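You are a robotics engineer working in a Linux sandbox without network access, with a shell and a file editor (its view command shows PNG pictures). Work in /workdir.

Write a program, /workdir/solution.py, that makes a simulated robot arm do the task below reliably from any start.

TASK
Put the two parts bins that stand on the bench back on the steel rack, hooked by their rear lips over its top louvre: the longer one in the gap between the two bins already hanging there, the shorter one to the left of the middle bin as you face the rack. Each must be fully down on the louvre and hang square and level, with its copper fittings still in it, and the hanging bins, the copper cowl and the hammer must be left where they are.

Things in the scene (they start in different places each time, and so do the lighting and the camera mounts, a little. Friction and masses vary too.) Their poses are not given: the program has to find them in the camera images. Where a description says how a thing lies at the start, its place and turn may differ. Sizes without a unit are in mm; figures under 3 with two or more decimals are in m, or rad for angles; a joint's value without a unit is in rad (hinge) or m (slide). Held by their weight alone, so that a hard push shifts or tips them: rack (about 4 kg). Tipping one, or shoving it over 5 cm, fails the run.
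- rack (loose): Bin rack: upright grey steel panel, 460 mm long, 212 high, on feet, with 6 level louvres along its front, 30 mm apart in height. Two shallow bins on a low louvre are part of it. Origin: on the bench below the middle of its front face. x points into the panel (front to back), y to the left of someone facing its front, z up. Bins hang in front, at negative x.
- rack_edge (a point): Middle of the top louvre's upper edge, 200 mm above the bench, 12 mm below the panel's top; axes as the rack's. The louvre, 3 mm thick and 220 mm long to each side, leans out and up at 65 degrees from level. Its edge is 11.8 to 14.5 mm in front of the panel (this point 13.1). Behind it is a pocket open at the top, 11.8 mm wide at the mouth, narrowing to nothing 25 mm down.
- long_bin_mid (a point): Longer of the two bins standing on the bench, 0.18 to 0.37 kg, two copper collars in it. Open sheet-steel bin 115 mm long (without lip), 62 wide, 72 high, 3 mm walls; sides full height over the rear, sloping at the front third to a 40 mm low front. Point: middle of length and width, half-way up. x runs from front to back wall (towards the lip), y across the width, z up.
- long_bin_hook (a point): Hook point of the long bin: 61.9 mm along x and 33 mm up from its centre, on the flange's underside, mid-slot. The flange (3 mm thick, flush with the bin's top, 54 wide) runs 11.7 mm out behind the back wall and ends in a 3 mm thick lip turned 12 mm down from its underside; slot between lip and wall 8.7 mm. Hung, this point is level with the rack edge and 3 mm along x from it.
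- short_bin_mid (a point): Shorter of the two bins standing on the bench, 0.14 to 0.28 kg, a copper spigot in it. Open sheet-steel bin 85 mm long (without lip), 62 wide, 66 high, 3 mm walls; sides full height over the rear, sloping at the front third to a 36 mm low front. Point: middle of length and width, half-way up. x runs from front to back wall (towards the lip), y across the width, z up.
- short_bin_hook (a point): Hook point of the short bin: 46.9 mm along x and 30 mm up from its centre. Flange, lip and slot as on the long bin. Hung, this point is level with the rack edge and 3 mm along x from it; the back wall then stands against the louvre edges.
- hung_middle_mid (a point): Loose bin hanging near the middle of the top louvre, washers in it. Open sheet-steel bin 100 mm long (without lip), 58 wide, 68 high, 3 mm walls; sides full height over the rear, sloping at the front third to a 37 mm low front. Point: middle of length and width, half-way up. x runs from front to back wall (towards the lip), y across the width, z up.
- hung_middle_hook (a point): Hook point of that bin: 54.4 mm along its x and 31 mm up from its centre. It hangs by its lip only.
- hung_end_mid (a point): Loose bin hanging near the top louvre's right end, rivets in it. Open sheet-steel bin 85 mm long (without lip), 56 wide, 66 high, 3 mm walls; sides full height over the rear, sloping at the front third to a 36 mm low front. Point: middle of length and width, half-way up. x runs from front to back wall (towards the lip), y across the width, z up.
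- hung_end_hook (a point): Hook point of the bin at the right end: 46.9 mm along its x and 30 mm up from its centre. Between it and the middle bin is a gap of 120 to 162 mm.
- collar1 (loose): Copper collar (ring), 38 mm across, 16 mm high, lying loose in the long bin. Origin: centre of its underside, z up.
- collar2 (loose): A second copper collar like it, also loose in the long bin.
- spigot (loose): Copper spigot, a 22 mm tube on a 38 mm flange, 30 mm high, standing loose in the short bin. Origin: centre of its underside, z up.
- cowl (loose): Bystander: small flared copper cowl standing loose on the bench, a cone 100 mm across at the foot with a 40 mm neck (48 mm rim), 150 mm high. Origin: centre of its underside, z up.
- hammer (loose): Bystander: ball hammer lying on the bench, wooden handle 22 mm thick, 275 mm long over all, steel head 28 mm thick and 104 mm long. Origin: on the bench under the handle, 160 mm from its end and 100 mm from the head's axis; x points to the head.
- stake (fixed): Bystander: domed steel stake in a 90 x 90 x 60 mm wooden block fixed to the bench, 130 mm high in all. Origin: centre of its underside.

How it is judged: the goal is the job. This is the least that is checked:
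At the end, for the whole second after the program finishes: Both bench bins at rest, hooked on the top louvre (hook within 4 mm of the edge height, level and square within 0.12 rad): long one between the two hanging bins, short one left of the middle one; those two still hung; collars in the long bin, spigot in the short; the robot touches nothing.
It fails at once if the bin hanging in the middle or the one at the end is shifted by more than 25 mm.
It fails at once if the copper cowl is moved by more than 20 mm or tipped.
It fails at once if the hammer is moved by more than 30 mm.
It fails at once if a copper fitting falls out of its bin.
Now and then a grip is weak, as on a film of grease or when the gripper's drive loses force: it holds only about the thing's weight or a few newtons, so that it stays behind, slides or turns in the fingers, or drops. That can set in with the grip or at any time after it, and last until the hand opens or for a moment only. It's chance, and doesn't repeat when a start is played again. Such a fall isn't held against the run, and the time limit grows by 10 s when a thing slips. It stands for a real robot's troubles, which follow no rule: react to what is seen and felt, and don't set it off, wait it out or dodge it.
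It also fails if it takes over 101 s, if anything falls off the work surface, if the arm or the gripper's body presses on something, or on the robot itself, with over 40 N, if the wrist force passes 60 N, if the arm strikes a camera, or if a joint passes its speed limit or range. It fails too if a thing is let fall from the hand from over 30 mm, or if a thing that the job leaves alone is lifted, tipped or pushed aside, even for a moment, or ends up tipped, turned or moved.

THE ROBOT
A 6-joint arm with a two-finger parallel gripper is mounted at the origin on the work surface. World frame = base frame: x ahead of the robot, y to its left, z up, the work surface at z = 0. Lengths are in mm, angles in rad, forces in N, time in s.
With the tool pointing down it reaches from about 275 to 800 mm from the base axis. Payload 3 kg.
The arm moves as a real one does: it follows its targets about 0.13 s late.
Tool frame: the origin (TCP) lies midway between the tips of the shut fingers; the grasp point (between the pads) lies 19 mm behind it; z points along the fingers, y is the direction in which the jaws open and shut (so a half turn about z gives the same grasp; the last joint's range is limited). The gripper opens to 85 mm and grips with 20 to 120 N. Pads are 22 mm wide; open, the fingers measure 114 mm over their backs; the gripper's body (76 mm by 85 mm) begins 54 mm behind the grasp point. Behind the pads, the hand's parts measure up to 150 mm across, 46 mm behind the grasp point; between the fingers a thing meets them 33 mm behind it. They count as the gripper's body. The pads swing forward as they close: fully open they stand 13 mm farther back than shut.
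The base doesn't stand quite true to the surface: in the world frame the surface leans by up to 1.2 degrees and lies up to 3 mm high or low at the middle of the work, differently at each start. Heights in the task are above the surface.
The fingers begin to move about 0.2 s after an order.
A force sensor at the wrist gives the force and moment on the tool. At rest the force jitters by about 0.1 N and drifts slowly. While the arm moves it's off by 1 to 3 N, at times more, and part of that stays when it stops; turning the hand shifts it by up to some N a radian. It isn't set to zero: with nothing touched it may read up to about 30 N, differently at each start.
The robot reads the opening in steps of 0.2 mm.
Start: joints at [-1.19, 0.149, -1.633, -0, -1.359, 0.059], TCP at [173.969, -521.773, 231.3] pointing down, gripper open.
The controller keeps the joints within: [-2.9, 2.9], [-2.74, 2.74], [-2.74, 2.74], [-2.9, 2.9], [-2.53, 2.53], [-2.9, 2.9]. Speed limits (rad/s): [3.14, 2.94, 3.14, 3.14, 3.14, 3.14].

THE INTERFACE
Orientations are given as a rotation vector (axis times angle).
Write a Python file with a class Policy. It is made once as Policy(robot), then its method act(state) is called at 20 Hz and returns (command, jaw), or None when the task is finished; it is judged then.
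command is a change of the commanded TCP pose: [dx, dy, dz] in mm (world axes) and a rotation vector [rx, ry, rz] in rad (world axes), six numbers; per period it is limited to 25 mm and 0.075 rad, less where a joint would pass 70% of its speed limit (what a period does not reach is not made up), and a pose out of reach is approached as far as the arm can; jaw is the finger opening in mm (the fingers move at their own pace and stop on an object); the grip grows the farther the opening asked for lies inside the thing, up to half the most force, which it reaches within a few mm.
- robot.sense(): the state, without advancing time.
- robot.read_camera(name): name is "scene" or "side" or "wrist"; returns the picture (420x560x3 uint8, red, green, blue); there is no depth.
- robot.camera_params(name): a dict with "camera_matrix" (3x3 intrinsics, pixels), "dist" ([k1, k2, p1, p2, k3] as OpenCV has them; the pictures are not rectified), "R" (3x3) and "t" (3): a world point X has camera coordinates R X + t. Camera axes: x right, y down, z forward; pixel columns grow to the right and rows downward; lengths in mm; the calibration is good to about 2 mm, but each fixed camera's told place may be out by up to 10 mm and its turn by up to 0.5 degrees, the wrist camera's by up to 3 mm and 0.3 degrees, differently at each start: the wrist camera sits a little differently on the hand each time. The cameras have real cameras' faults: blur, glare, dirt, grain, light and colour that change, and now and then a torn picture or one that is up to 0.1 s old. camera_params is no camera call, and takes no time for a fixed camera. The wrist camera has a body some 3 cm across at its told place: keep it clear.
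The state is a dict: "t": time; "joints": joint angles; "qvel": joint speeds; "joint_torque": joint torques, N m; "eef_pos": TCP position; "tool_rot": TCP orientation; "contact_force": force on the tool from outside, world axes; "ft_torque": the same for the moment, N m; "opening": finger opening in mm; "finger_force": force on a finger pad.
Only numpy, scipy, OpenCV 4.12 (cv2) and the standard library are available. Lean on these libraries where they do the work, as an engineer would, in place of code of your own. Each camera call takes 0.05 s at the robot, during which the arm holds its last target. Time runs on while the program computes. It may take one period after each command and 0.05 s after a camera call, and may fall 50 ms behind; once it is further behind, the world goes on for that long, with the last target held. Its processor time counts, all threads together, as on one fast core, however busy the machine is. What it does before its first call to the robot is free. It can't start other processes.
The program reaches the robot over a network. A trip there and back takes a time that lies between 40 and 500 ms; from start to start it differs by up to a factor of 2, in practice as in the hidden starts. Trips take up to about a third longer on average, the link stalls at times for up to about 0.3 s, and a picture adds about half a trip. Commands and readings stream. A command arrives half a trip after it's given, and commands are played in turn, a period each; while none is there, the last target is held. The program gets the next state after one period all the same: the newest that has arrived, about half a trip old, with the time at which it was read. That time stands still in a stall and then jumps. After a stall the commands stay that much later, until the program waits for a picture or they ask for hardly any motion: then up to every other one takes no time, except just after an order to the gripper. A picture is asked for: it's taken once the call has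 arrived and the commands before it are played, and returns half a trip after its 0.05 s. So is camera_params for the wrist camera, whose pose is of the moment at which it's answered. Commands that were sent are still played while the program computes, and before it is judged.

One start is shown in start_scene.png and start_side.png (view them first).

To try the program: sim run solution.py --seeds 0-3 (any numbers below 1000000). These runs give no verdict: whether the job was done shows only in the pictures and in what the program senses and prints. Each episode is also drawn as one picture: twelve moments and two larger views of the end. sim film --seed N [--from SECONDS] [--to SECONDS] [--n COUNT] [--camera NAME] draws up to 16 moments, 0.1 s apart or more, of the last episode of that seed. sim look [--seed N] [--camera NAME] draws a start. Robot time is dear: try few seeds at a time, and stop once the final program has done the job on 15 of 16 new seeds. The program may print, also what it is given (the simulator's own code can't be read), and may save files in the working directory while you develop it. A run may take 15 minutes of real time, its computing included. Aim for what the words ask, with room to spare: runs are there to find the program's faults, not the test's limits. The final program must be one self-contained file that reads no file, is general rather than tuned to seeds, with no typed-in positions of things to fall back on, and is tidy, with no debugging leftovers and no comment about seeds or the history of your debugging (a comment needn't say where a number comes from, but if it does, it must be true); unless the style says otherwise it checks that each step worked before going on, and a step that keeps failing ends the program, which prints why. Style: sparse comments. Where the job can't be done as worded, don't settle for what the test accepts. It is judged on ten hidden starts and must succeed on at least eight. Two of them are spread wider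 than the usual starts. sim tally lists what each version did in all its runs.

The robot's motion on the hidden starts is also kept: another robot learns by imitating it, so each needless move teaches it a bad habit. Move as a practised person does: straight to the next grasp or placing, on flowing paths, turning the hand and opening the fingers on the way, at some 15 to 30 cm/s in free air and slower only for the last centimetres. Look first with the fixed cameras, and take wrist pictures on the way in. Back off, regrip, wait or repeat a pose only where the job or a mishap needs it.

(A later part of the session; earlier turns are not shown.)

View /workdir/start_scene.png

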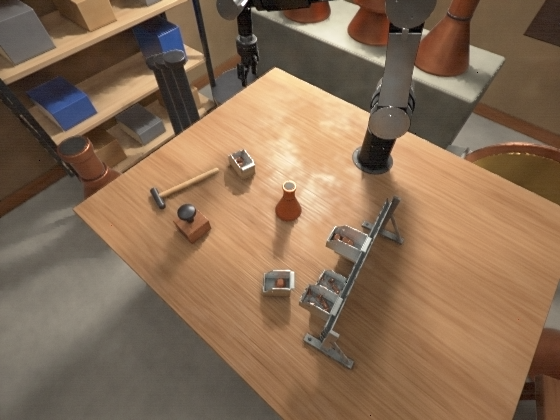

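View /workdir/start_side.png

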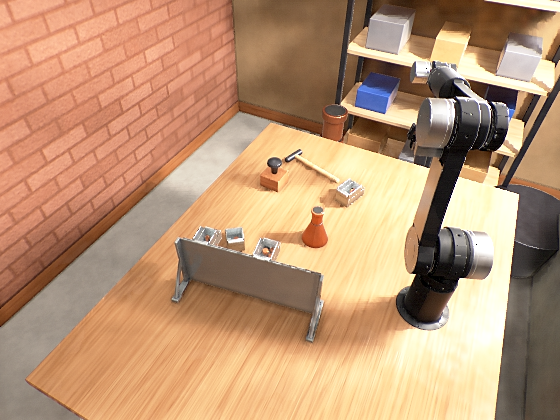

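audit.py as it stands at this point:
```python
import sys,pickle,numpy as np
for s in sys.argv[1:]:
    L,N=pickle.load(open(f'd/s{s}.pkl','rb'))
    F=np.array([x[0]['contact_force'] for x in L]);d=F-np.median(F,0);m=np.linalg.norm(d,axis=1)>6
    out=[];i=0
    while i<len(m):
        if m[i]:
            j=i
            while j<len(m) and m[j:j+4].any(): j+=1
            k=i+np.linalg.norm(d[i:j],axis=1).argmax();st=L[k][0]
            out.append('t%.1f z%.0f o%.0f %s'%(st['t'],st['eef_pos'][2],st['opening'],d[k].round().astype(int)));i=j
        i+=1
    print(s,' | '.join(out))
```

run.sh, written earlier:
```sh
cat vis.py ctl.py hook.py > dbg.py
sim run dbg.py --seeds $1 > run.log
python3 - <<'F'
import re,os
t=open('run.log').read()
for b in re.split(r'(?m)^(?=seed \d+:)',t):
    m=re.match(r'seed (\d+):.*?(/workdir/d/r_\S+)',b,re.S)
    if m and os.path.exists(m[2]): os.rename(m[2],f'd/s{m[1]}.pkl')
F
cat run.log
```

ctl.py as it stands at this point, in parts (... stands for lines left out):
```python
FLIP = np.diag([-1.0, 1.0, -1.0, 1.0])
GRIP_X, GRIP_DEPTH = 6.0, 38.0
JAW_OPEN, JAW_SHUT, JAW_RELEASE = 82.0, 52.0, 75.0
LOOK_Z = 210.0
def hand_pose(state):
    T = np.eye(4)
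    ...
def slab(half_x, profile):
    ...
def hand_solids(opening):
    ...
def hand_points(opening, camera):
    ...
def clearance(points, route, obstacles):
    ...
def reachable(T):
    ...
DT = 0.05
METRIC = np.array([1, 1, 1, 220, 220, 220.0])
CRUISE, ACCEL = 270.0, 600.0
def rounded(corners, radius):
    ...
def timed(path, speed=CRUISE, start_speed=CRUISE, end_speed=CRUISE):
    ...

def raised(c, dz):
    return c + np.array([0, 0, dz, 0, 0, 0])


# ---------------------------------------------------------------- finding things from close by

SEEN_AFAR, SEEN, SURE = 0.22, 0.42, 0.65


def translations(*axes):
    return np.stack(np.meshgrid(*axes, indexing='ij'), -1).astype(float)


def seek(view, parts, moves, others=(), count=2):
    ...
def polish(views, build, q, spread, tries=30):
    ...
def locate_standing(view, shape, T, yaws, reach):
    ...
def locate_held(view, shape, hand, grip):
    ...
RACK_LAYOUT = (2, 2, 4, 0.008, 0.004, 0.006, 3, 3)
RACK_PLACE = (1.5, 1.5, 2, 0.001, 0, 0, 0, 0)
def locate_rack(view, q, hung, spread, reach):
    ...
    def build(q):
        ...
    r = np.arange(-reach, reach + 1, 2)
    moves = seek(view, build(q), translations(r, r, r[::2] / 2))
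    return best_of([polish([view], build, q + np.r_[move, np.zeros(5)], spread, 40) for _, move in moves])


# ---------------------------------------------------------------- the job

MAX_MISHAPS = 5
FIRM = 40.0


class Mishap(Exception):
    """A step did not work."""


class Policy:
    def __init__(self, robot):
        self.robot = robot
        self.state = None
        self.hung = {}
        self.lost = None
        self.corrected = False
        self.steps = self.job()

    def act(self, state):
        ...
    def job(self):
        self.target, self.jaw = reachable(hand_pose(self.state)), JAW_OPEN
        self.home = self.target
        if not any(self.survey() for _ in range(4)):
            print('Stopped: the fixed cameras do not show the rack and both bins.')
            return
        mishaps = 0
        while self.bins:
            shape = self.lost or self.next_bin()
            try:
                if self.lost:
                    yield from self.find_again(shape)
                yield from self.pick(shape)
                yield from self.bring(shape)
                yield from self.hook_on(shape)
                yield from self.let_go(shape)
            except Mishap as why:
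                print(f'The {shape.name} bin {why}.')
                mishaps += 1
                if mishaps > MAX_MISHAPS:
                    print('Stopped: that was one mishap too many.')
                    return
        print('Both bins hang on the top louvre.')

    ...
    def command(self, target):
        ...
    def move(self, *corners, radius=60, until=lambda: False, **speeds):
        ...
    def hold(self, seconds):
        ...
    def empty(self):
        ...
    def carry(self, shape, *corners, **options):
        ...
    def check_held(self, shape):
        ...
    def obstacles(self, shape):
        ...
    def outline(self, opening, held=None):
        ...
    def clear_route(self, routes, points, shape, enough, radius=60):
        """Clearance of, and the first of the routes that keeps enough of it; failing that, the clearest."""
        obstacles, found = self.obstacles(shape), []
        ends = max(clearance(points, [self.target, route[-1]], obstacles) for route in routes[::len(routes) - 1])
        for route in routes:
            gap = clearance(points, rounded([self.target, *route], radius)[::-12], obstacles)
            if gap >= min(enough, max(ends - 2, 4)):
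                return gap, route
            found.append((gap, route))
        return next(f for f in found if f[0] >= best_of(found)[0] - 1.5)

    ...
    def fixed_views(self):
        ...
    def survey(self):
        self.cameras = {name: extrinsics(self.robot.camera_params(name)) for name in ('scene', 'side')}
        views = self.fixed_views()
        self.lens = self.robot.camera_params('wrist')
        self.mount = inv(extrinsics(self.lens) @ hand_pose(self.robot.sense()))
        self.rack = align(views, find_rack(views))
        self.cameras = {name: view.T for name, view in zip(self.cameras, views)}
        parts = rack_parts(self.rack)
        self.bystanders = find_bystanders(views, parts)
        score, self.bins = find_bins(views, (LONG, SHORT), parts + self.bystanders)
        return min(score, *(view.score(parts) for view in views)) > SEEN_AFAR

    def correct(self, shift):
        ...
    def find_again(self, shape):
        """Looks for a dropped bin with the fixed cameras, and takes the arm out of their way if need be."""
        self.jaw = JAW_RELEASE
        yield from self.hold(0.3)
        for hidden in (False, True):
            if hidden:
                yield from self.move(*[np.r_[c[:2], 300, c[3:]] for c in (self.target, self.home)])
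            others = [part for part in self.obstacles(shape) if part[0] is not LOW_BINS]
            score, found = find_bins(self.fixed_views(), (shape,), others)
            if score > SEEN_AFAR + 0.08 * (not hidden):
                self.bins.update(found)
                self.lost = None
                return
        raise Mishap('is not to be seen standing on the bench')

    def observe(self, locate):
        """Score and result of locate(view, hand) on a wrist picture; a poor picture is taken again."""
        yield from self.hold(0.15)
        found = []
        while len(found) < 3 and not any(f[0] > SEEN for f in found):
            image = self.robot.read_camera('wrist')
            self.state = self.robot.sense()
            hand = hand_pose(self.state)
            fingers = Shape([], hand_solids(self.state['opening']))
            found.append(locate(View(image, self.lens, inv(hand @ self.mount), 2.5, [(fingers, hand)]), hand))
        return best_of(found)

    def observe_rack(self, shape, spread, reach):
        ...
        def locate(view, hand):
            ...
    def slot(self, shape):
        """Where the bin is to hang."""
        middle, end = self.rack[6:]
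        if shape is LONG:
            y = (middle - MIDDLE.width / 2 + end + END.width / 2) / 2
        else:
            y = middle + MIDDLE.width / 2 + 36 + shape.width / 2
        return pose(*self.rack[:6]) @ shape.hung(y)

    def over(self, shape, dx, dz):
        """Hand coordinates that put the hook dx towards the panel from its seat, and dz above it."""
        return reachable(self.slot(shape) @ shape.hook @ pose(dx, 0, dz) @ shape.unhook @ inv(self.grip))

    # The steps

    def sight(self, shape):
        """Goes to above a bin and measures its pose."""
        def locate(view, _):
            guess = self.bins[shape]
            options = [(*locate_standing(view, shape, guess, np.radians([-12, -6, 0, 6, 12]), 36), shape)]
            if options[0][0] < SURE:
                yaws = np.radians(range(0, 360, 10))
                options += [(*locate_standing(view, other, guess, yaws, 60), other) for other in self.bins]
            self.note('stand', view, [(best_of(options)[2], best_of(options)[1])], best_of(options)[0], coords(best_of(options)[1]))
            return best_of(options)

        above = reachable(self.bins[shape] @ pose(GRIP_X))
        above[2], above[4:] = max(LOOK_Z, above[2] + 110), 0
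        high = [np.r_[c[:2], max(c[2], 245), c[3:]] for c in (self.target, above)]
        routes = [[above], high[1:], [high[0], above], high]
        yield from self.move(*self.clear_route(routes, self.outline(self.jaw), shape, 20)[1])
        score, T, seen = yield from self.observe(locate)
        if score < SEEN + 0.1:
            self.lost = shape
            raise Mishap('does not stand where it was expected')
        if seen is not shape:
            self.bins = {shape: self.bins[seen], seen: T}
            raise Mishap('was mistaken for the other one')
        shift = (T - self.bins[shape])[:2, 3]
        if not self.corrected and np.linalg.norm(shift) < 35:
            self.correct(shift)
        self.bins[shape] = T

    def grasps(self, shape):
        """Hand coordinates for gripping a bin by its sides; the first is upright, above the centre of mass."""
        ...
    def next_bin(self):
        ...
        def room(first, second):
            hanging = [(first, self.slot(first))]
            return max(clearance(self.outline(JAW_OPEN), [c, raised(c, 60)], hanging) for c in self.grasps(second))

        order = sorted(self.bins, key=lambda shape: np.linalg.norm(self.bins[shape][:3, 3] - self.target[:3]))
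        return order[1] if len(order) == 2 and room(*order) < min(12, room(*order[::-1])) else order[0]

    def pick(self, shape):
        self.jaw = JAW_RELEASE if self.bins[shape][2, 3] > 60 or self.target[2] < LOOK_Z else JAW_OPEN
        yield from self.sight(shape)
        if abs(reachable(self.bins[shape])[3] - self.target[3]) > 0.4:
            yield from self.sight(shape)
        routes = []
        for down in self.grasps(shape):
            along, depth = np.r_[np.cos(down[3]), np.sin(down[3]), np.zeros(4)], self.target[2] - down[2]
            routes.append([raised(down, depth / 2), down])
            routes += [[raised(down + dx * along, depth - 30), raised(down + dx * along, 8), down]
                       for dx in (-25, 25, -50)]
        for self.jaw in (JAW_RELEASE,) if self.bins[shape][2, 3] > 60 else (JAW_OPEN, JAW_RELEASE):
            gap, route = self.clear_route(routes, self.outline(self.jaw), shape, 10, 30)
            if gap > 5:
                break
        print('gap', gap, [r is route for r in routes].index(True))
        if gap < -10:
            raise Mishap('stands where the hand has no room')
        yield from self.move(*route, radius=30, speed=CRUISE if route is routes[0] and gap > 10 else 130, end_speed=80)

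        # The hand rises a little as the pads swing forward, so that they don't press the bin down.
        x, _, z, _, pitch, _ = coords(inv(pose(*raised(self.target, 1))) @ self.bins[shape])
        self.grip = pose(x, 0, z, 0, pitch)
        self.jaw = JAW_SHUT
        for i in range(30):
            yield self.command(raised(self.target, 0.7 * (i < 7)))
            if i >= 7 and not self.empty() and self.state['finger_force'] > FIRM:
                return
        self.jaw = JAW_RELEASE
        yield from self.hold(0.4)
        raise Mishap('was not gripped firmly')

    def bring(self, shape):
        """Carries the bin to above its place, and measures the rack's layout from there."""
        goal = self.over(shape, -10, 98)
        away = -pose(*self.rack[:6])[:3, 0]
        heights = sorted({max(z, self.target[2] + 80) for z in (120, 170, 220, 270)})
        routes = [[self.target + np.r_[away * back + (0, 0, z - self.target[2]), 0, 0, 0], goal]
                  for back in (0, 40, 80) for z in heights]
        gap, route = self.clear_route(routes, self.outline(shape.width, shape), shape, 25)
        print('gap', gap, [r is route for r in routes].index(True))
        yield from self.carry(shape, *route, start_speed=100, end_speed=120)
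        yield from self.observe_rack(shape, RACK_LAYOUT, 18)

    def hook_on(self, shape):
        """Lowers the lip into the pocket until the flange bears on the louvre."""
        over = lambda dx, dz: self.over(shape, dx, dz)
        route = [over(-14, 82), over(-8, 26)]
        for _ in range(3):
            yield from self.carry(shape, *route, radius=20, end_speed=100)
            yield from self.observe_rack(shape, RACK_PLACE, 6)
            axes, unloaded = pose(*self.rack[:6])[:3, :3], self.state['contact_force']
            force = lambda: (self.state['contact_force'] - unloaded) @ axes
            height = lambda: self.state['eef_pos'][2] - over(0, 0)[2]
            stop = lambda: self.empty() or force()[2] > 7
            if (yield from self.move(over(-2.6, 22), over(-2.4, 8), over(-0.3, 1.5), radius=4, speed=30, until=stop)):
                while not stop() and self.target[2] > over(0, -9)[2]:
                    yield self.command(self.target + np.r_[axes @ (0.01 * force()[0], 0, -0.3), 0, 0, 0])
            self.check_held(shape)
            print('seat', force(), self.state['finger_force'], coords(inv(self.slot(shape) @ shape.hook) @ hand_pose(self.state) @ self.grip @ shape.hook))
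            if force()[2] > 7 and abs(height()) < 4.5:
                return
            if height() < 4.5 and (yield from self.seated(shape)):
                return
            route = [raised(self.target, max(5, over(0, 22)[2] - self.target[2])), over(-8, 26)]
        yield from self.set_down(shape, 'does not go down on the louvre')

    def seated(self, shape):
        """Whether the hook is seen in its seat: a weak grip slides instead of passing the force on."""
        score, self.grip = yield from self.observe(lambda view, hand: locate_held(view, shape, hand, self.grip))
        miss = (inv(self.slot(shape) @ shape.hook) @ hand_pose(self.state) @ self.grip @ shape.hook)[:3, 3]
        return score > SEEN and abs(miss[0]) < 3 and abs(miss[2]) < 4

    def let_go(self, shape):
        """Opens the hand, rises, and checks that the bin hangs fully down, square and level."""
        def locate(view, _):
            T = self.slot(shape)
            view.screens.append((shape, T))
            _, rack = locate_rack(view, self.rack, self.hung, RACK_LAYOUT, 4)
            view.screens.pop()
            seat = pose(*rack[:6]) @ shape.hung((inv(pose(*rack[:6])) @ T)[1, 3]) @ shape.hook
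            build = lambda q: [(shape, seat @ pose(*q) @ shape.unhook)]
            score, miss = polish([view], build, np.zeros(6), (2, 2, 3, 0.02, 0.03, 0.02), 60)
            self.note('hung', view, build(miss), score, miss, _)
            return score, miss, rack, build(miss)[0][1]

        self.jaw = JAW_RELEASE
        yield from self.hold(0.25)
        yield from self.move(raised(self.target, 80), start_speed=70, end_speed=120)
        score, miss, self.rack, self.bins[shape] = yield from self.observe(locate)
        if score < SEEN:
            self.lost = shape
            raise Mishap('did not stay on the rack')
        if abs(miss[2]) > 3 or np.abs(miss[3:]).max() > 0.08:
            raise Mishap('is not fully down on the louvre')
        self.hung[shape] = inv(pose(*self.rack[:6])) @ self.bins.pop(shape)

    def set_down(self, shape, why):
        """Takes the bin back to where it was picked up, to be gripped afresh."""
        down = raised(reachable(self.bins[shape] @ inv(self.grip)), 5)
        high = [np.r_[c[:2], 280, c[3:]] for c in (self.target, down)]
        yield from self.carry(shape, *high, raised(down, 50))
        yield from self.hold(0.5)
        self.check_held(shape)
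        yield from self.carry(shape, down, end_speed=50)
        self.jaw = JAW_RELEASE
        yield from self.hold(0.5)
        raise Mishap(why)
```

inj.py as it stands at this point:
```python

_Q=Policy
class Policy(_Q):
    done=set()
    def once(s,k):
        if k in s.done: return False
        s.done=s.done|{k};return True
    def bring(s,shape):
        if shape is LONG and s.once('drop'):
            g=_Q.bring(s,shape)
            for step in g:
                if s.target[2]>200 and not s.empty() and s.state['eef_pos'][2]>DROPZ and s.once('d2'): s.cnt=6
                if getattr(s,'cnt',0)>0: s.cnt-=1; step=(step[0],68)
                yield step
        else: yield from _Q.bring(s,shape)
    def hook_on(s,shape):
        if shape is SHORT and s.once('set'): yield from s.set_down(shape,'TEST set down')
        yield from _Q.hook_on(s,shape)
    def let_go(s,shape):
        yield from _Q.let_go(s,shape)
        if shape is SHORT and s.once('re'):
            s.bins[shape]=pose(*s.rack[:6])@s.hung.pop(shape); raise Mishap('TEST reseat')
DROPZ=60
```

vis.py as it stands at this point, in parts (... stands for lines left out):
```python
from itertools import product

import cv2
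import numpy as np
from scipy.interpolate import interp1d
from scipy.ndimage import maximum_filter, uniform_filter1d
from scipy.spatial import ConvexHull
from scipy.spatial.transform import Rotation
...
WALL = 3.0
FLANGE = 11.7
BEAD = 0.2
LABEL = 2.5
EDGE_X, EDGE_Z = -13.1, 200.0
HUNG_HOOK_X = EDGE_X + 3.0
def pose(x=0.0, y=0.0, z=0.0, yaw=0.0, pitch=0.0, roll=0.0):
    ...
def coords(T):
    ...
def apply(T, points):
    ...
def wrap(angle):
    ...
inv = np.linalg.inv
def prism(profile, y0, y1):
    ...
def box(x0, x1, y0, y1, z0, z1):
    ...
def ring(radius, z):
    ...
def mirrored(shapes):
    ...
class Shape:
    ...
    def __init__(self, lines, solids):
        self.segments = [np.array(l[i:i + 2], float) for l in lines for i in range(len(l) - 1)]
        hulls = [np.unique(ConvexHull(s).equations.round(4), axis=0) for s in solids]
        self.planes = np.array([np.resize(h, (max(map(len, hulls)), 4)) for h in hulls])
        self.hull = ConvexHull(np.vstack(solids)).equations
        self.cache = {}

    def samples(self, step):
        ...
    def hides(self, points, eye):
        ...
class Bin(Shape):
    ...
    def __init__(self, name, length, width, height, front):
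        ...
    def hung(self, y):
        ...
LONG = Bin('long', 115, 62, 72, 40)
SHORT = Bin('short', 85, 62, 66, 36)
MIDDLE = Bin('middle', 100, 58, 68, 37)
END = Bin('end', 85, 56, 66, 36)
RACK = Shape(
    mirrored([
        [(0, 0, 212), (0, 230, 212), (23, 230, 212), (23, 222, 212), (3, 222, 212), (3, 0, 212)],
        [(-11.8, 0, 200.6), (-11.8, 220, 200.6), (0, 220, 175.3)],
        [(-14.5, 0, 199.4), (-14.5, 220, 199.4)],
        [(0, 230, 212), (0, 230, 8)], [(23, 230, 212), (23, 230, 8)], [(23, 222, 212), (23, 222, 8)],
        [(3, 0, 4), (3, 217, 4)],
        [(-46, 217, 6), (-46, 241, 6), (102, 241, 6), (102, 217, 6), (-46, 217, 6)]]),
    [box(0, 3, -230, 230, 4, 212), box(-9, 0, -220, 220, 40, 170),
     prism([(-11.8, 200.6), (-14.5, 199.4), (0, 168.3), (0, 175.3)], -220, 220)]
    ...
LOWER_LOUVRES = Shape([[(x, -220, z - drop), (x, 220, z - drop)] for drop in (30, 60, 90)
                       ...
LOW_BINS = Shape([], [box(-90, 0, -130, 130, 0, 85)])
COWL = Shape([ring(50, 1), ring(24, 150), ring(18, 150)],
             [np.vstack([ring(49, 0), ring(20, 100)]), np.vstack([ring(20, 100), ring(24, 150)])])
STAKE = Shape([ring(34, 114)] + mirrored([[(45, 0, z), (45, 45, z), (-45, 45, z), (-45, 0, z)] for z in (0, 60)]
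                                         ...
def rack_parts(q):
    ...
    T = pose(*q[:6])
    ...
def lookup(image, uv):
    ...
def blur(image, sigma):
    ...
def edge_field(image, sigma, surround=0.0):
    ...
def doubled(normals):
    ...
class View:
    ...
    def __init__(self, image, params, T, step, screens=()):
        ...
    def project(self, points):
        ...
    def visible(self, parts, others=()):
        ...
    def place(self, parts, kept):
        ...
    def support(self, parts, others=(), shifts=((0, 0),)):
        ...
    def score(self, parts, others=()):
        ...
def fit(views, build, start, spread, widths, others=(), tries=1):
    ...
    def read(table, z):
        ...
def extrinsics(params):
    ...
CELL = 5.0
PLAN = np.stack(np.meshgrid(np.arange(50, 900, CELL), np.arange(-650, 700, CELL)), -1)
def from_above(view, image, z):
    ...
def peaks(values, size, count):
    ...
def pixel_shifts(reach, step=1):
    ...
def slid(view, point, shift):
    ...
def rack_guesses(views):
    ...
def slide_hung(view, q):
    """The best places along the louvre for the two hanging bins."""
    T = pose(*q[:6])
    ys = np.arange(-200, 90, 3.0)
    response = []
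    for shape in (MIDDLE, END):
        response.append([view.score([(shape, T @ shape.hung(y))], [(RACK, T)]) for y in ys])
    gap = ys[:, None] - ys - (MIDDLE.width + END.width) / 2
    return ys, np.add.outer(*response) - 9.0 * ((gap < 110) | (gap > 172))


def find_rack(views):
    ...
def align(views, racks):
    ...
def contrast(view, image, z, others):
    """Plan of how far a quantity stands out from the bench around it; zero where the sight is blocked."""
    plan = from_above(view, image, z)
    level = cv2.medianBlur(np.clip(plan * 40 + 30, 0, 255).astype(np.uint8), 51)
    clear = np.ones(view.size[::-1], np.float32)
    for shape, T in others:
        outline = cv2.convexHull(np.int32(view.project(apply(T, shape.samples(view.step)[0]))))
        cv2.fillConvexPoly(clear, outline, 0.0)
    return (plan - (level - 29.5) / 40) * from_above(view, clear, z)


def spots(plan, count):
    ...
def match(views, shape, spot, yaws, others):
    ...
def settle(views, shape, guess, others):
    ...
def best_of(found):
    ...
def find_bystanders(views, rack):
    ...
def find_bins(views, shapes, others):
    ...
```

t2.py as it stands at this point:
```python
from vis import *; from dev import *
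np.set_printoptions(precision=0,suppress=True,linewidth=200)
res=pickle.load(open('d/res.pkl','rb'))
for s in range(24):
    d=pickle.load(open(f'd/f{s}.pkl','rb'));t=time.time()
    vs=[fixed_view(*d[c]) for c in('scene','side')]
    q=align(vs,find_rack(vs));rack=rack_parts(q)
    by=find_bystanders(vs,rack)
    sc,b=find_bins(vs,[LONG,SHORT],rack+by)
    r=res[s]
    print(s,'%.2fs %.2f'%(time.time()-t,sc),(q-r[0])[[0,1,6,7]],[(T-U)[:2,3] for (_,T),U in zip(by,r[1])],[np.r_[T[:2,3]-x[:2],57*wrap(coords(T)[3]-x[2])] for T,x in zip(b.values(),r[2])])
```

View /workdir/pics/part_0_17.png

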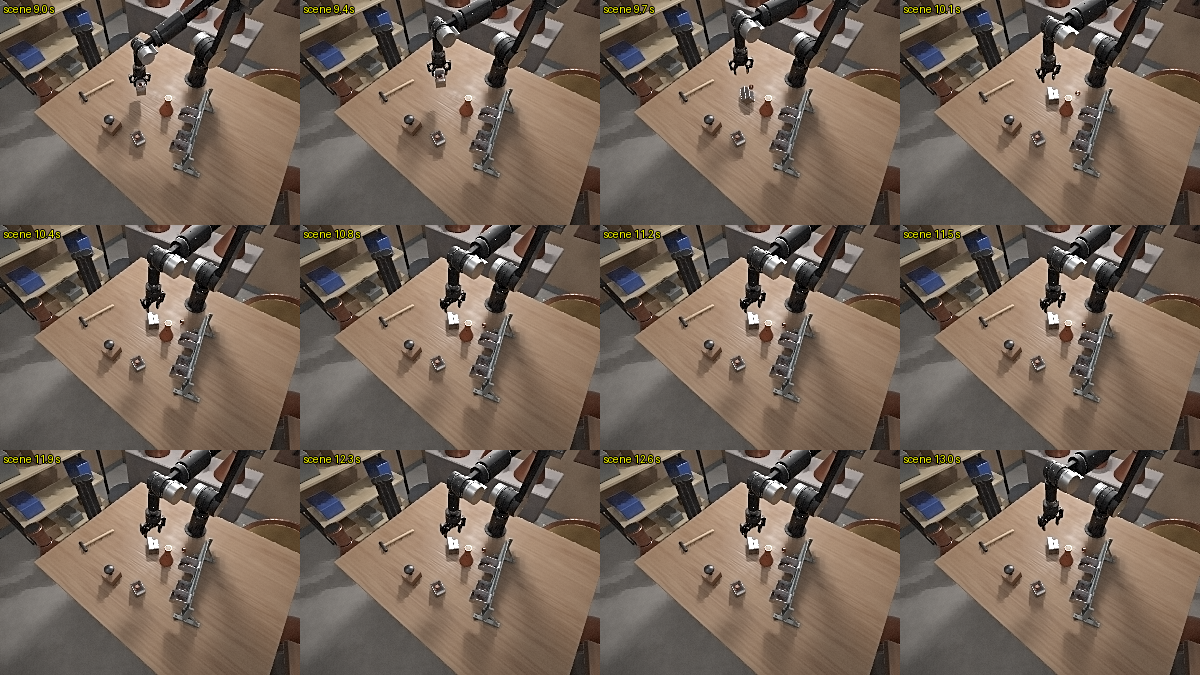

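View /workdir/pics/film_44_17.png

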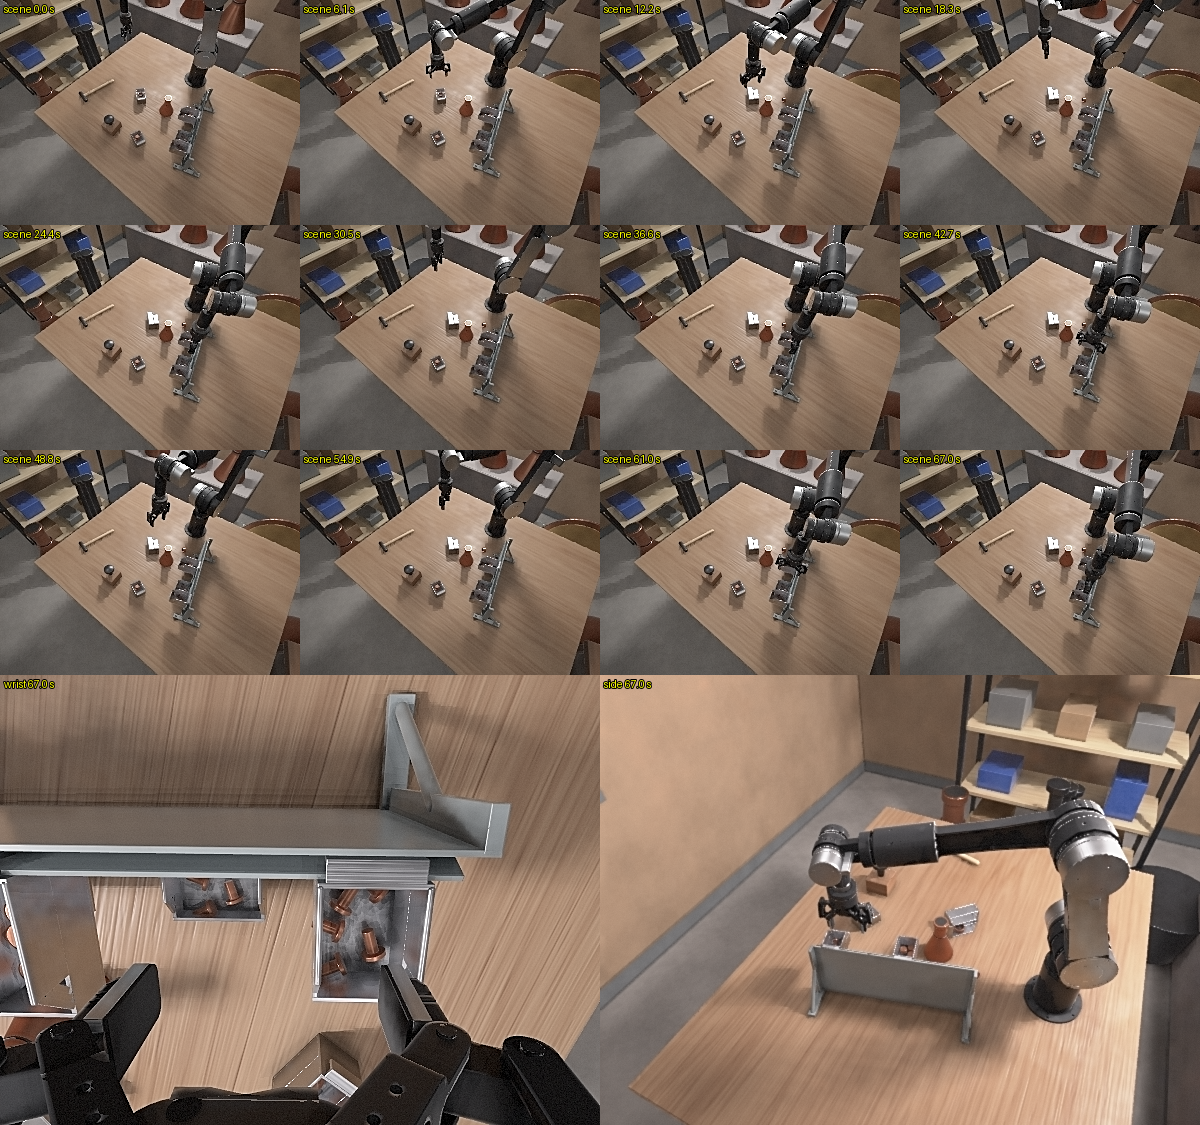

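```bash
cd /workdir; python3 - <<'E'
s=open('ctl.py').read()
def rep(a,b):
    global s
    assert s.count(a)==1,(a,s.count(a)); s=s.replace(a,b)
rep("MAX_MISHAPS = 5\n","TRIES = 3\n")
rep("        mishaps = 0\n","        mishaps = Counter()\n")
rep("""                mishaps += 1
                if mishaps > MAX_MISHAPS:
                    print('Stopped: that was one mishap too many.')
""","""                mishaps[shape, str(why)] += 1
                if mishaps[shape, str(why)] == TRIES:
                    print(f'Stopped: this happened {TRIES} times.')
""")
rep("SEEN_AFAR, SEEN, SURE = 0.22, 0.42, 0.65","SEEN_AFAR, SEEN, SURE = 0.17, 0.42, 0.62")
rep("""            others = [part for part in self.obstacles(shape) if part[0] is not LOW_BINS]
            score, found = find_bins(self.fixed_views(), (shape,), others)
            if score > SEEN_AFAR + 0.08 * (not hidden):""","""            score, found = find_bins(self.fixed_views(), (shape,), self.obstacles(shape) + self.decoys)
            if score > SEEN_AFAR + (0.08 if hidden else 0.15):""")
rep("        self.hung = {}\n","        self.hung = {}\n        self.decoys = []\n")
rep("""        if score < SEEN + 0.1:
""","""        if score < SURE - 0.04:
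            self.decoys.append((shape, self.bins[shape]))
""")
rep("if options[0][0] < SURE:","if options[0][0] < SURE + 0.1:")
rep("""        score, T, seen = yield from self.observe(locate)""","""        score, T, seen = yield from self.observe(locate, SURE)""")
rep("def observe(self, locate):","def observe(self, locate, enough=SEEN):")
rep("any(f[0] > SEEN for f in found)","any(f[0] > enough for f in found)")
rep("""        parts = rack_parts(self.rack)
        self.bystanders = find_bystanders(views, parts)
        score, self.bins = find_bins(views, (LONG, SHORT), parts + self.bystanders)
""","""        parts, low = rack_parts(self.rack), [(LOW_BINS, pose(*self.rack[:6]))]
        self.bystanders = find_bystanders(views, parts + low)
        score, self.bins = find_bins(views, (LONG, SHORT), parts + low + self.bystanders)
""")
rep("y = middle + MIDDLE.width / 2 + 36 + shape.width / 2","y = min(middle + MIDDLE.width / 2 + 36, 158) + shape.width / 2")
rep("""            gap = clearance(points, rounded([self.target, *route], radius)[::-12], obstacles)""",
"""            gap = clearance(points, [self.target, *rounded([self.target, *route], radius)[::-12]], obstacles)""")
rep("""        self.jaw = JAW_RELEASE if self.bins[shape][2, 3] > 60 or self.target[2] < LOOK_Z else JAW_OPEN
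""","""        self.jaw = JAW_RELEASE if self.target[2] < LOOK_Z else JAW_OPEN
""")
rep("""        for self.jaw in (JAW_RELEASE,) if self.bins[shape][2, 3] > 60 else (JAW_OPEN, JAW_RELEASE):
            gap, route = self.clear_route(routes, self.outline(self.jaw), shape, 10, 30)
            if gap > 5:
                break
""","""        if self.on_rack(shape):
            routes = routes[:1]
        for jaw in (JAW_OPEN, JAW_RELEASE):
            gap, route = self.clear_route(routes, self.outline(jaw), shape, 10, 30)
            if gap > 8:
                break
        self.jaw = jaw
""")
rep("for route in routes[::len(routes) - 1])","for route in (routes[0], routes[-1]))")
rep("""    def over(self""","""    def on_rack(self, shape):
        return self.bins[shape][2, 3] > EDGE_Z / 2

    def over(self""")
rep("""                  for back in (0, 40, 80) for z in heights]""","""                  for back in ((0,) if self.on_rack(shape) else (0, 40, 80)) for z in heights]""")
rep("""
        # The hand rises a little as the pads swing forward, so that they don't press the bin down.
""","""
    def close(self, shape):
        \"\"\"Shuts the fingers gently. The hand rises as the pads swing forward, so as not to press the bin down.\"\"\"
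""")
rep("""        self.jaw = JAW_SHUT
        for i in range(30):
            yield self.command(raised(self.target, 0.7 * (i < 7)))
            if i >= 7 and""","""        for i in range(35):
            self.jaw = max(JAW_SHUT, 70 - 2.5 * i)
            yield self.command(raised(self.target, 0.6 if i < 8 else 0))
            if i >= 8 and""")
rep("""                yield from self.pick(shape)
""","""                yield from self.reach(shape)
                yield from self.close(shape)
""")
rep("""    def pick(self, shape):
""","""    def reach(self, shape):
        \"\"\"Brings the open fingers down around a bin.\"\"\"
""")
a=s.index("    def hook_on");b=s.index("    def seated")
s=s[:a]+'''    def hook_on(self, shape):
        """Lowers the bin to just above the louvre, measures once more, and seats it."""
        route = [self.over(shape, -14, 82), self.over(shape, -8, 26)]
        for _ in range(TRIES):
            yield from self.carry(shape, *route, radius=20, end_speed=100)
            yield from self.observe_rack(shape, RACK_PLACE, 6)
            if (yield from self.seat(shape)):
                return
            clear = self.over(shape, -8, 26)
            route = [raised(self.target, max(5, clear[2] - 4 - self.target[2])), clear]
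        yield from self.set_down(shape, 'does not go down on the louvre')

    def seat(self, shape):
        """Takes the lip down the middle of the pocket, then along its slope until the flange bears."""
        axes, unloaded = pose(*self.rack[:6])[:3, :3], self.state['contact_force']
        force = lambda: (self.state['contact_force'] - unloaded) @ axes
        level = self.over(shape, 0, 0)[2]
        route = [self.over(shape, dx, dz) for dx, dz in ((-2.6, 22), (-2.4, 8), (-0.3, 1.5))]
        yield from self.move(*route, radius=4, speed=30, until=lambda: self.empty() or force()[2] > BEARING)
        for _ in range(60):
            self.check_held(shape)
            push, _, lift = force()
            if lift > BEARING and abs(self.state['eef_pos'][2] - level) < 4.5:
                print('seat', force(), self.state['finger_force'], coords(inv(self.slot(shape) @ shape.hook) @ hand_pose(self.state) @ self.grip @ shape.hook))
                return True
            if self.target[2] < level - 9:
                break
            give = 0.01 * push, 0, min(0.02 * lift - 0.3, 0.8)
            yield self.command(self.target + np.r_[axes @ give, 0, 0, 0])

        # A weak grip slides instead of passing the force on, so the seat is judged by sight.
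        score, grip = yield from self.observe(lambda view, hand: locate_held(view, shape, hand, self.grip))
        if score > SEEN:
            self.grip = grip
        miss = (inv(self.slot(shape) @ shape.hook) @ hand_pose(self.state) @ self.grip @ shape.hook)[:3, 3]
        print('seat by sight', score, miss)
        return score > SEEN and abs(miss[0]) < 3 and abs(miss[2]) < 4

'''+s[s.index("    def let_go"):]
rep("FIRM = 40.0\n","FIRM, BEARING = 40.0, 7.0\n")
rep("""        self.hung[shape] = inv(pose(*self.rack[:6])) @ self.bins.pop(shape)
""","""        self.hung[shape] = inv(pose(*self.rack[:6])) @ self.bins.pop(shape)
        print(f'The {shape.name} bin hangs: hook {miss[2]:+.1f} mm from the edge height, '
              f'square and level within {np.abs(miss[3:]).max():.3f} rad.')
""")
rep("        print('Both bins hang on the top louvre.')\n","")
rep("""        down = raised(reachable(self.bins[shape] @ inv(self.grip)), 5)
""","""        if self.on_rack(shape):
            self.bins[shape] = self.stood
        down = raised(reachable(self.bins[shape] @ inv(self.grip)), 5)
""")
rep("""            self.correct(shift)
        self.bins[shape] = T
""","""            self.correct(shift)
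        self.bins[shape] = T
        if not self.on_rack(shape):
            self.stood = T
""")
rep("""        if self.on_rack(shape):
            self.bins[shape] = self.stood
        down = raised(reachable(self.bins[shape]""","""        self.bins[shape] = self.stood
        down = raised(reachable(self.bins[shape]""")
open('ctl.py','w').write(s)
s=open('vis.py').read()
rep("from itertools import product","from collections import Counter\nfrom itertools import product")
rep("        self.hull = ConvexHull(np.vstack(solids)).equations","        self.corners = np.vstack(solids)\n        self.hull = ConvexHull(self.corners).equations")
rep("apply(T, shape.samples(view.step)[0])))","apply(T, shape.corners)))")
rep("np.arange(-200, 90, 3.0)","np.arange(-204, 120, 3.0)")
open('vis.py','w').write(s)
E
sed -i "s/^res=/fixed_view=lambda im,p:View(im,p,extrinsics(p),7.0)\nres=/; s/rack=rack_parts(q)/rack=rack_parts(q)+[(LOW_BINS,pose(*q[:6]))]/" t2.py; OMP_NUM_THREADS=1 python3 t2.py | cut -c1-140
sed -i 's/DROPZ=60/DROPZ=0/; s/s.target\[2\]>200 and not s.empty()/s.target[2]>62 and not s.empty()/; s/if shape is SHORT and s.once(.set.)/if 0/; s/if shape is SHORT and s.once(.re.)/if 0/' inj.py
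bash run.sh 16-23 | grep -v "drawn\|held\|rack\|/workdir\|printed" | cut -c1-150; python3 audit.py 16 17 18 19 20 21 22 23
```

```text
0 2.12s 0.36 [ 0. -0.  0. -0.] [array([ 0., -8.]), array([0., 0.])] [array([-0., -0., -0.]), array([-0., -0., -0.])]
1 2.08s 0.45 [-0.  0. -0. -0.] [array([0., 0.]), array([0., 0.])] [array([ 0.,  0., -0.]), array([-2.,  1., -8.])]
2 2.08s 0.40 [ 0. -0.  1.  0.] [array([0., 0.]), array([0., 0.])] [array([-2., -1., -6.]), array([-0., -0., -0.])]
3 2.04s 0.38 [0. 0. 0. 1.] [array([0., 0.]), array([0., 0.])] [array([0., 0., 0.]), array([-1.,  1., -0.])]
4 2.02s 0.33 [0. 0. 1. 1.] [array([0., 0.]), array([  30., -358.])] [array([-1.,  0., -0.]), array([-0., -0., -0.])]
5 2.03s 0.43 [-0.  0. -0. -1.] [array([0., 0.]), array([0., 0.])] [array([ 0., -0., -0.]), array([ 0., -0.,  0.])]
6 1.99s 0.41 [ 0. -0.  1.  1.] [array([-4.,  0.]), array([0., 0.])] [array([-1.,  0., -0.]), array([-5., -2., -9.])]
7 2.09s 0.48 [ 0. -0.  0. -0.] [array([ 0., -8.]), array([0., 1.])] [array([ 0., -0., -0.]), array([ 0., -0., -0.])]
8 2.05s 0.42 [ 0. -0. -0. -0.] [array([0., 0.]), array([4., 0.])] [array([-0.,  0.,  0.]), array([0., 0., 0.])]
9 2.09s 0.35 [-0.  0. -0. -0.] [array([0., 0.]), array([0., 0.])] [array([-0.,  1.,  0.]), array([-0.,  0.,  0.])]
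10 2.04s 0.33 [ 0. -0. -0.  0.] [array([0., 0.]), array([0., 0.])] [array([ 1.,  0., -0.]), array([-1.,  0., -0.])]
11 2.09s 0.48 [ 0. -0. -0.  0.] [array([0., 0.]), array([0., 0.])] [array([ 0., -0.,  0.]), array([0., 0., 0.])]
12 2.04s 0.44 [0. 0. 1. 0.] [array([0., 0.]), array([0., 0.])] [array([-0., -0., -0.]), array([-0.,  1., -0.])]
13 2.06s 0.38 [ 0. -0. -0.  0.] [array([0., 0.]), array([0., 0.])] [array([-0.,  1., -0.]), array([-0., -0., -0.])]
14 2.05s 0.44 [0. 0. 0. 0.] [array([0., 0.]), array([0., 0.])] [array([-0., -1.,  0.]), array([-1., -0., -0.])]
15 2.15s 0.46 [-0. -0. -0. -1.] [array([0., 0.]), array([4., 0.])] [array([0., 0., 0.]), array([-0., -0., -0.])]
16 2.05s 0.39 [-0. -0. -0.  0.] [array([ 0., -4.]), array([0., 0.])] [array([ 0.,  1., -0.]), array([ 0.,  1., -0.])]
17 2.00s 0.44 [-0. -0.  0. -0.] [array([0., 0.]), array([0., 0.])] [array([ 0., -0., -0.]), array([-1.,  1., -1.])]
18 1.98s 0.46 [-0.  0. -0. -0.] [array([0., 0.]), array([0., 0.])] [array([-0.,  1.,  0.]), array([-0., -0., -0.])]
19 1.95s 0.36 [0. 0. 1. 1.] [array([0., 0.]), array([0., 0.])] [array([ 1., -0.,  0.]), array([ 0., -0., -0.])]
20 1.92s 0.42 [0. 0. 1. 1.] [array([0., 0.]), array([0., 0.])] [array([ 0., -0., -0.]), array([-0.,  0., -1.])]
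21 1.98s 0.31 [-0. -0. -0. -0.] [array([0., 0.]), array([0., 0.])] [array([-0., -0., -0.]), array([ 0., -0.,  0.])]
22 2.01s 0.38 [ 0. -0.  1.  0.] [array([4., 4.]), array([0., 0.])] [array([-0.,  0.,  0.]), array([-0.,  0.,  0.])]
23 2.03s 0.41 [ 0. -0.  1.  0.] [array([0., 0.]), array([0., 0.])] [array([-0.,  0., -0.]), array([ 1.,  0., -0.])]
seed 16: ran (31.03 s, 3.11 s of it while the program computed)
  peaks (forces smoothed over 0.04 s; joint_speed as a share of its limit): {'wrist_N': 20.46, 'joint_speed': 0.4}
    5.5 stand 1.0621980043615125 [ 447.573 -222.264    4.548    1.366    0.005   -0.003]
    gap 138.2702085080158 0
    gap 26.395423535116116 0
    seat [1.94  2.171 9.635] 66.29296942264773 [-0.303 -0.31  -0.276  0.     0.    -0.001]
    16.1 hung 1.0061834917950463 [ 0.036 -0.113 -0.588  0.002  0.003 -0.001] 0.7749802747755696
    The short bin hangs: hook -0.6 mm from the edge height, square and level within 0.003 rad.
    18.6 stand 0.9630732725554005 [517.898  39.206   0.928   3.057  -0.006   0.015]
    gap 94.06582550293237 0
    gap 26.208466087485135 3
    seat [5.501 1.05  7.566] 66.77097916603088 [-0.113 -0.37  -1.994  0.001  0.    -0.002]
    29.5 hung 0.9958904090403289 [-0.104 -0.401 -0.109  0.004 -0.006 -0.001] 0.7156924233955901
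    The long bin hangs: hook -0.1 mm from the edge height, square and level within 0.006 rad.
seed 17: ran (33.59 s, 3.17 s of it while the program computed)
  peaks (forces smoothed over 0.04 s; joint_speed as a share of its limit): {'wrist_N': 32.2, 'joint_speed': 0.36}
    6.2 stand 0.879445236088323 [ 399.407 -232.215   -3.056    0.781   -0.011    0.014]
    gap 109.41360990378345 0
    gap 27.053830037676846 3
    seat [-2.582  1.788  9.036] 66.5146815776825 [-0.612 -0.268 -0.712  0.     0.001 -0.001]
    18.1 hung 0.912513392192964 [-0.142 -0.369 -0.275  0.003 -0.005  0.002] 0.7912071609869968
    The long bin hangs: hook -0.3 mm from the edge height, square and level within 0.005 rad.
    20.5 stand 0.9182178978716404 [664.791 -38.635   0.956   1.125  -0.01    0.007]
    gap 101.4749922254341 0
    gap 32.22736533983411 3
    seat [5.714 2.076 9.16 ] 66.42799822613597 [-0.334 -0.442  0.236  0.     0.001 -0.001]
    32.1 hung 0.8877165225542598 [-0.35  -0.892  0.022  0.002  0.001  0.004] 0.8061143631562501
    The short bin hangs: hook +0.0 mm from the edge height, square and level within 0.004 rad.
seed 18: ran (33.32 s, 3.06 s of it while the program computed)
  peaks (forces smoothed over 0.04 s; joint_speed as a share of its limit): {'wrist_N': 24.9, 'joint_speed': 0.36}
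    5.7 stand 1.0515247837696622 [ 394.685 -381.568   -2.186    0.753   -0.009   -0.016]
    gap 149.62736158705115 0
    gap 26.949859065367633 3
    seat [8.956 0.622 7.151] 66.12308979034424 [-0.132 -0.735 -2.926  0.001  0.001 -0.002]
    18.4 hung 0.8708341509953083 [-0.637  0.168  0.654 -0.001 -0.021 -0.013] 0.7056352376144645
    The long bin hangs: hook +0.7 mm from the edge height, square and level within 0.021 rad.
    20.6 stand 0.8372122918490059 [661.32  -11.509   2.193   2.227  -0.001  -0.014]
    gap 105.58003937897632 0
    gap 32.12231598762605 3
    seat [1.108 1.314 7.319] 65.98528414964676 [-0.611 -0.391 -0.68   0.     0.002 -0.001]
    31.8 hung 0.9804491599002385 [ 0.124  0.421 -0.309 -0.002 -0.009 -0.008] 0.706866943865776
    The short bin hangs: hook -0.3 mm from the edge height, square and level within 0.009 rad.
seed 19: ran (35.31 s, 3.26 s of it while the program computed)
  peaks (forces smoothed over 0.04 s; joint_speed as a share of its limit): {'wrist_N': 32.14, 'joint_speed': 0.37}
    5.6 stand 1.0400675566413584 [ 349.707 -377.574   -6.697    2.183   -0.005   -0.022]
    gap 205.20103575197516 0
    gap 26.687273832482163 3
    seat [-3.097  0.97   7.102] 66.39968583360314 [-0.359 -0.078 -0.004 -0.     0.     0.   ]
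    18.9 hung 0.913229017107573 [-0.229  0.922  0.443  0.002 -0.009 -0.006] 0.814823937815406
    The long bin hangs: hook +0.4 mm from the edge height, square and level within 0.009 rad.
    22.0 stand 0.9671113754352724 [517.144   9.631  -1.867   2.899   0.009  -0.015]
    gap 33.328413024303416 0
    gap 32.246046174501586 3
    seat [-3.296  2.275 11.115] 66.59619927406311 [-0.55  -0.199  1.177  0.     0.001 -0.   ]
    33.7 hung 0.9975580940138548 [ 0.375  0.445 -0.538  0.     0.004 -0.001] 0.7993326803974669
    The short bin hangs: hook -0.5 mm from the edge height, square and level within 0.004 rad.
seed 20: ran (34.96 s, 3.17 s of it while the program computed)
  peaks (forces smoothed over 0.04 s; joint_speed as a share of its limit): {'wrist_N': 25.16, 'joint_speed': 0.36}
    5.8 stand 0.9736435919766149 [ 413.543 -324.38     2.076    0.91     0.      -0.02 ]
    gap 121.52332458587972 0
    gap 33.85710013492769 2
    seat [2.437 1.303 7.87 ] 66.05165183544159 [-0.26  -0.279  0.324  0.     0.001 -0.001]
    17.7 hung 0.9397179149650151 [ 0.139  0.305 -0.087  0.001  0.008 -0.004] 0.8145312791829623
    The short bin hangs: hook -0.1 mm from the edge height, square and level within 0.008 rad.
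    21.0 stand 0.9347537669394971 [ 586.457 -199.815    1.81     2.634    0.002   -0.004]
    gap 79.8361807488914 0
    gap 26.726263773806167 3
    seat [3.618 1.39  8.335] 66.46699547767639 [-0.095 -0.281 -1.509 -0.    -0.    -0.001]
    33.4 hung 0.9033094087662114 [ 0.074  0.044  0.504  0.002  0.002 -0.002] 0.7245740535747975
    The long bin hangs: hook +0.5 mm from the edge height, square and level within 0.002 rad.
seed 21: ran (30.66 s, 2.67 s of it while the program computed)
  peaks (forces smoothed over 0.04 s; joint_speed as a share of its limit): {'wrist_N': 19.25, 'joint_speed': 0.28}
    5.1 stand 0.9650619505700417 [ 461.451 -291.891    3.376    1.518   -0.001    0.015]
    gap 127.61477489171153 0
    gap 33.85710013492769 2
    seat [-2.429  1.62   8.771] 66.16123035550117 [-0.474 -0.186  0.838  0.     0.001 -0.   ]
    15.9 hung 0.9775181494742754 [-0.658 -0.486  0.944  0.007 -0.002  0.01 ] 0.8094580934195519
    The short bin hangs: hook +0.9 mm from the edge height, square and level within 0.010 rad.
    18.6 stand 0.9922790625802103 [ 599.845 -112.514   -0.543    2.383   -0.013    0.019]
    gap 70.79460725378863 0
    gap 25.67824682548303 2
    seat [-0.486  1.43   7.41 ] 66.75984252244234 [-0.567 -0.332 -0.47   0.     0.001 -0.001]
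    29.1 hung 0.9088743237647955 [-0.117 -0.772  0.411  0.001  0.001  0.008] 0.7100132583373023
    The long bin hangs: hook +0.4 mm from the edge height, square and level within 0.008 rad.
seed 22: ran (33.28 s, 3.04 s of it while the program computed)
  peaks (forces smoothed over 0.04 s; joint_speed as a share of its limit): {'wrist_N': 28.51, 'joint_speed': 0.36}
    5.9 stand 1.0981122939111359 [ 400.28  -276.06    -2.57     2.616   -0.003    0.001]
    gap 116.42567131519186 0
    gap 26.497767653706944 3
    seat [3.831 1.962 8.567] 66.95552866905928 [-0.015 -0.345 -0.773  0.001  0.001 -0.001]
    17.9 hung 0.9390190069874427 [-0.076 -0.751  0.286  0.    -0.006  0.004] 0.7555653376788165
    The long bin hangs: hook +0.3 mm from the edge height, square and level within 0.006 rad.
    20.4 stand 1.0666908052471529 [710.22   19.313  -8.582   2.898  -0.006  -0.   ]
    gap 56.65154018557734 0
    gap 32.44720036036787 3
    seat [-0.655  4.039 12.961] 66.75635397434235 [-0.513 -0.111  0.422 -0.     0.001 -0.   ]
    31.7 hung 0.926864146431118 [-0.214 -0.346  0.293  0.005  0.004  0.009] 0.8149495347393239
    The short bin hangs: hook +0.3 mm from the edge height, square and level within 0.009 rad.
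seed 23: ran (30.0 s, 2.98 s of it while the program computed)
  peaks (forces smoothed over 0.04 s; joint_speed as a share of its limit): {'wrist_N': 18.54, 'joint_speed': 0.31}
    5.3 stand 0.8833690465814142 [ 492.226 -415.556    8.162    2.478    0.004   -0.005]
    gap 183.81248546164807 0
    gap 33.40848405164604 1
    seat [4.953 0.831 7.771] 66.06651663780212 [-0.056 -0.355  1.344  0.001  0.    -0.001]
    16.6 hung 0.7953530280200397 [-0.458 -0.333  1.077  0.003 -0.001  0.005] 0.684493300420024
    The short bin hangs: hook +1.1 mm from the edge height, square and level within 0.005 rad.
    18.9 stand 0.8496479801527071 [541.589   8.325   3.305   1.631   0.001  -0.008]
    gap 22.41584280136592 0
    gap 27.844766881064345 0
    seat [-2.006  1.376  7.013] 66.49686455726624 [-0.329 -0.181  0.255 -0.     0.    -0.001]
    28.5 hung 0.7665014817459498 [-0.042  0.226  0.793  0.002 -0.    -0.001] 0.6792003877715264
    The long bin hangs: hook +0.8 mm from the edge height, square and level within 0.002 rad.
8 run
16 t7.5 z34 o61 [-7  4 27] | t14.8 z166 o61 [-6 -2 21] | t19.6 z134 o82 [6 3 1] | t20.6 z37 o61 [5 2 5] | t21.7 z168 o61 [ 5  4 -2] | t28.3 z164 o61 [-4  4 12]
17 t8.3 z33 o61 [ 6 -3 15] | t16.8 z169 o61 [ -4 -10  23] | t22.9 z30 o61 [ 2  0 11] | t30.7 z167 o61 [-9 -1 33]
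18 t7.8 z33 o61 [ 6 -2  9] | t17.0 z168 o61 [-2  4 11] | t22.7 z31 o62 [-5 -2 16] | t30.5 z164 o61 [-6 -3 25]
19 t7.8 z29 o61 [ 1 -3 19] | t17.7 z167 o61 [ -5 -12  28] | t24.2 z27 o62 [-10   0  35] | t32.5 z165 o61 [ -4 -12  31]
20 t5.3 z213 o82 [ 6 -1  1] | t6.2 z210 o82 [ 6 -1  1] | t6.5 z207 o82 [ 6 -2  2] | t7.2 z58 o82 [7 0 1] | t7.4 z35 o82 [ 6 -1  0] | t7.9 z32 o61 [10 -2 23] | t8.5 z37 o61 [ 6 -1 -1] | t8.7 z58 o61 [ 6 -1 -2] | t9.2 z174 o61 [ 6 -1 -1] | t9.6 z218 o61 [ 6 -2  0] | t9.9 z229 o61 [ 6 -1 -1] | t16.4 z160 o61 [-6 -3 26] | t23.1 z37 o61 [ 0 -2 13] | t24.1 z64 o61 [-3 -2 -6] | t32.2 z160 o61 [-7 -1 22]
21 t7.1 z33 o62 [ 1  1 16] | t14.6 z165 o61 [-4 -6 20] | t20.6 z35 o61 [ 3  5 23] | t27.9 z161 o61 [-3 -4 14]
22 t8.1 z33 o61 [ 4 -1 17] | t16.6 z159 o61 [-7  2 18] | t22.5 z21 o61 [ 5  2 19] | t30.5 z159 o61 [-9 -5 28]
23 t7.5 z38 o61 [ 1  2 11] | t15.3 z166 o61 [-5  0 18] | t20.8 z39 o61 [-5  1 28] | t27.2 z167 o61 [-4 -6 16]
```

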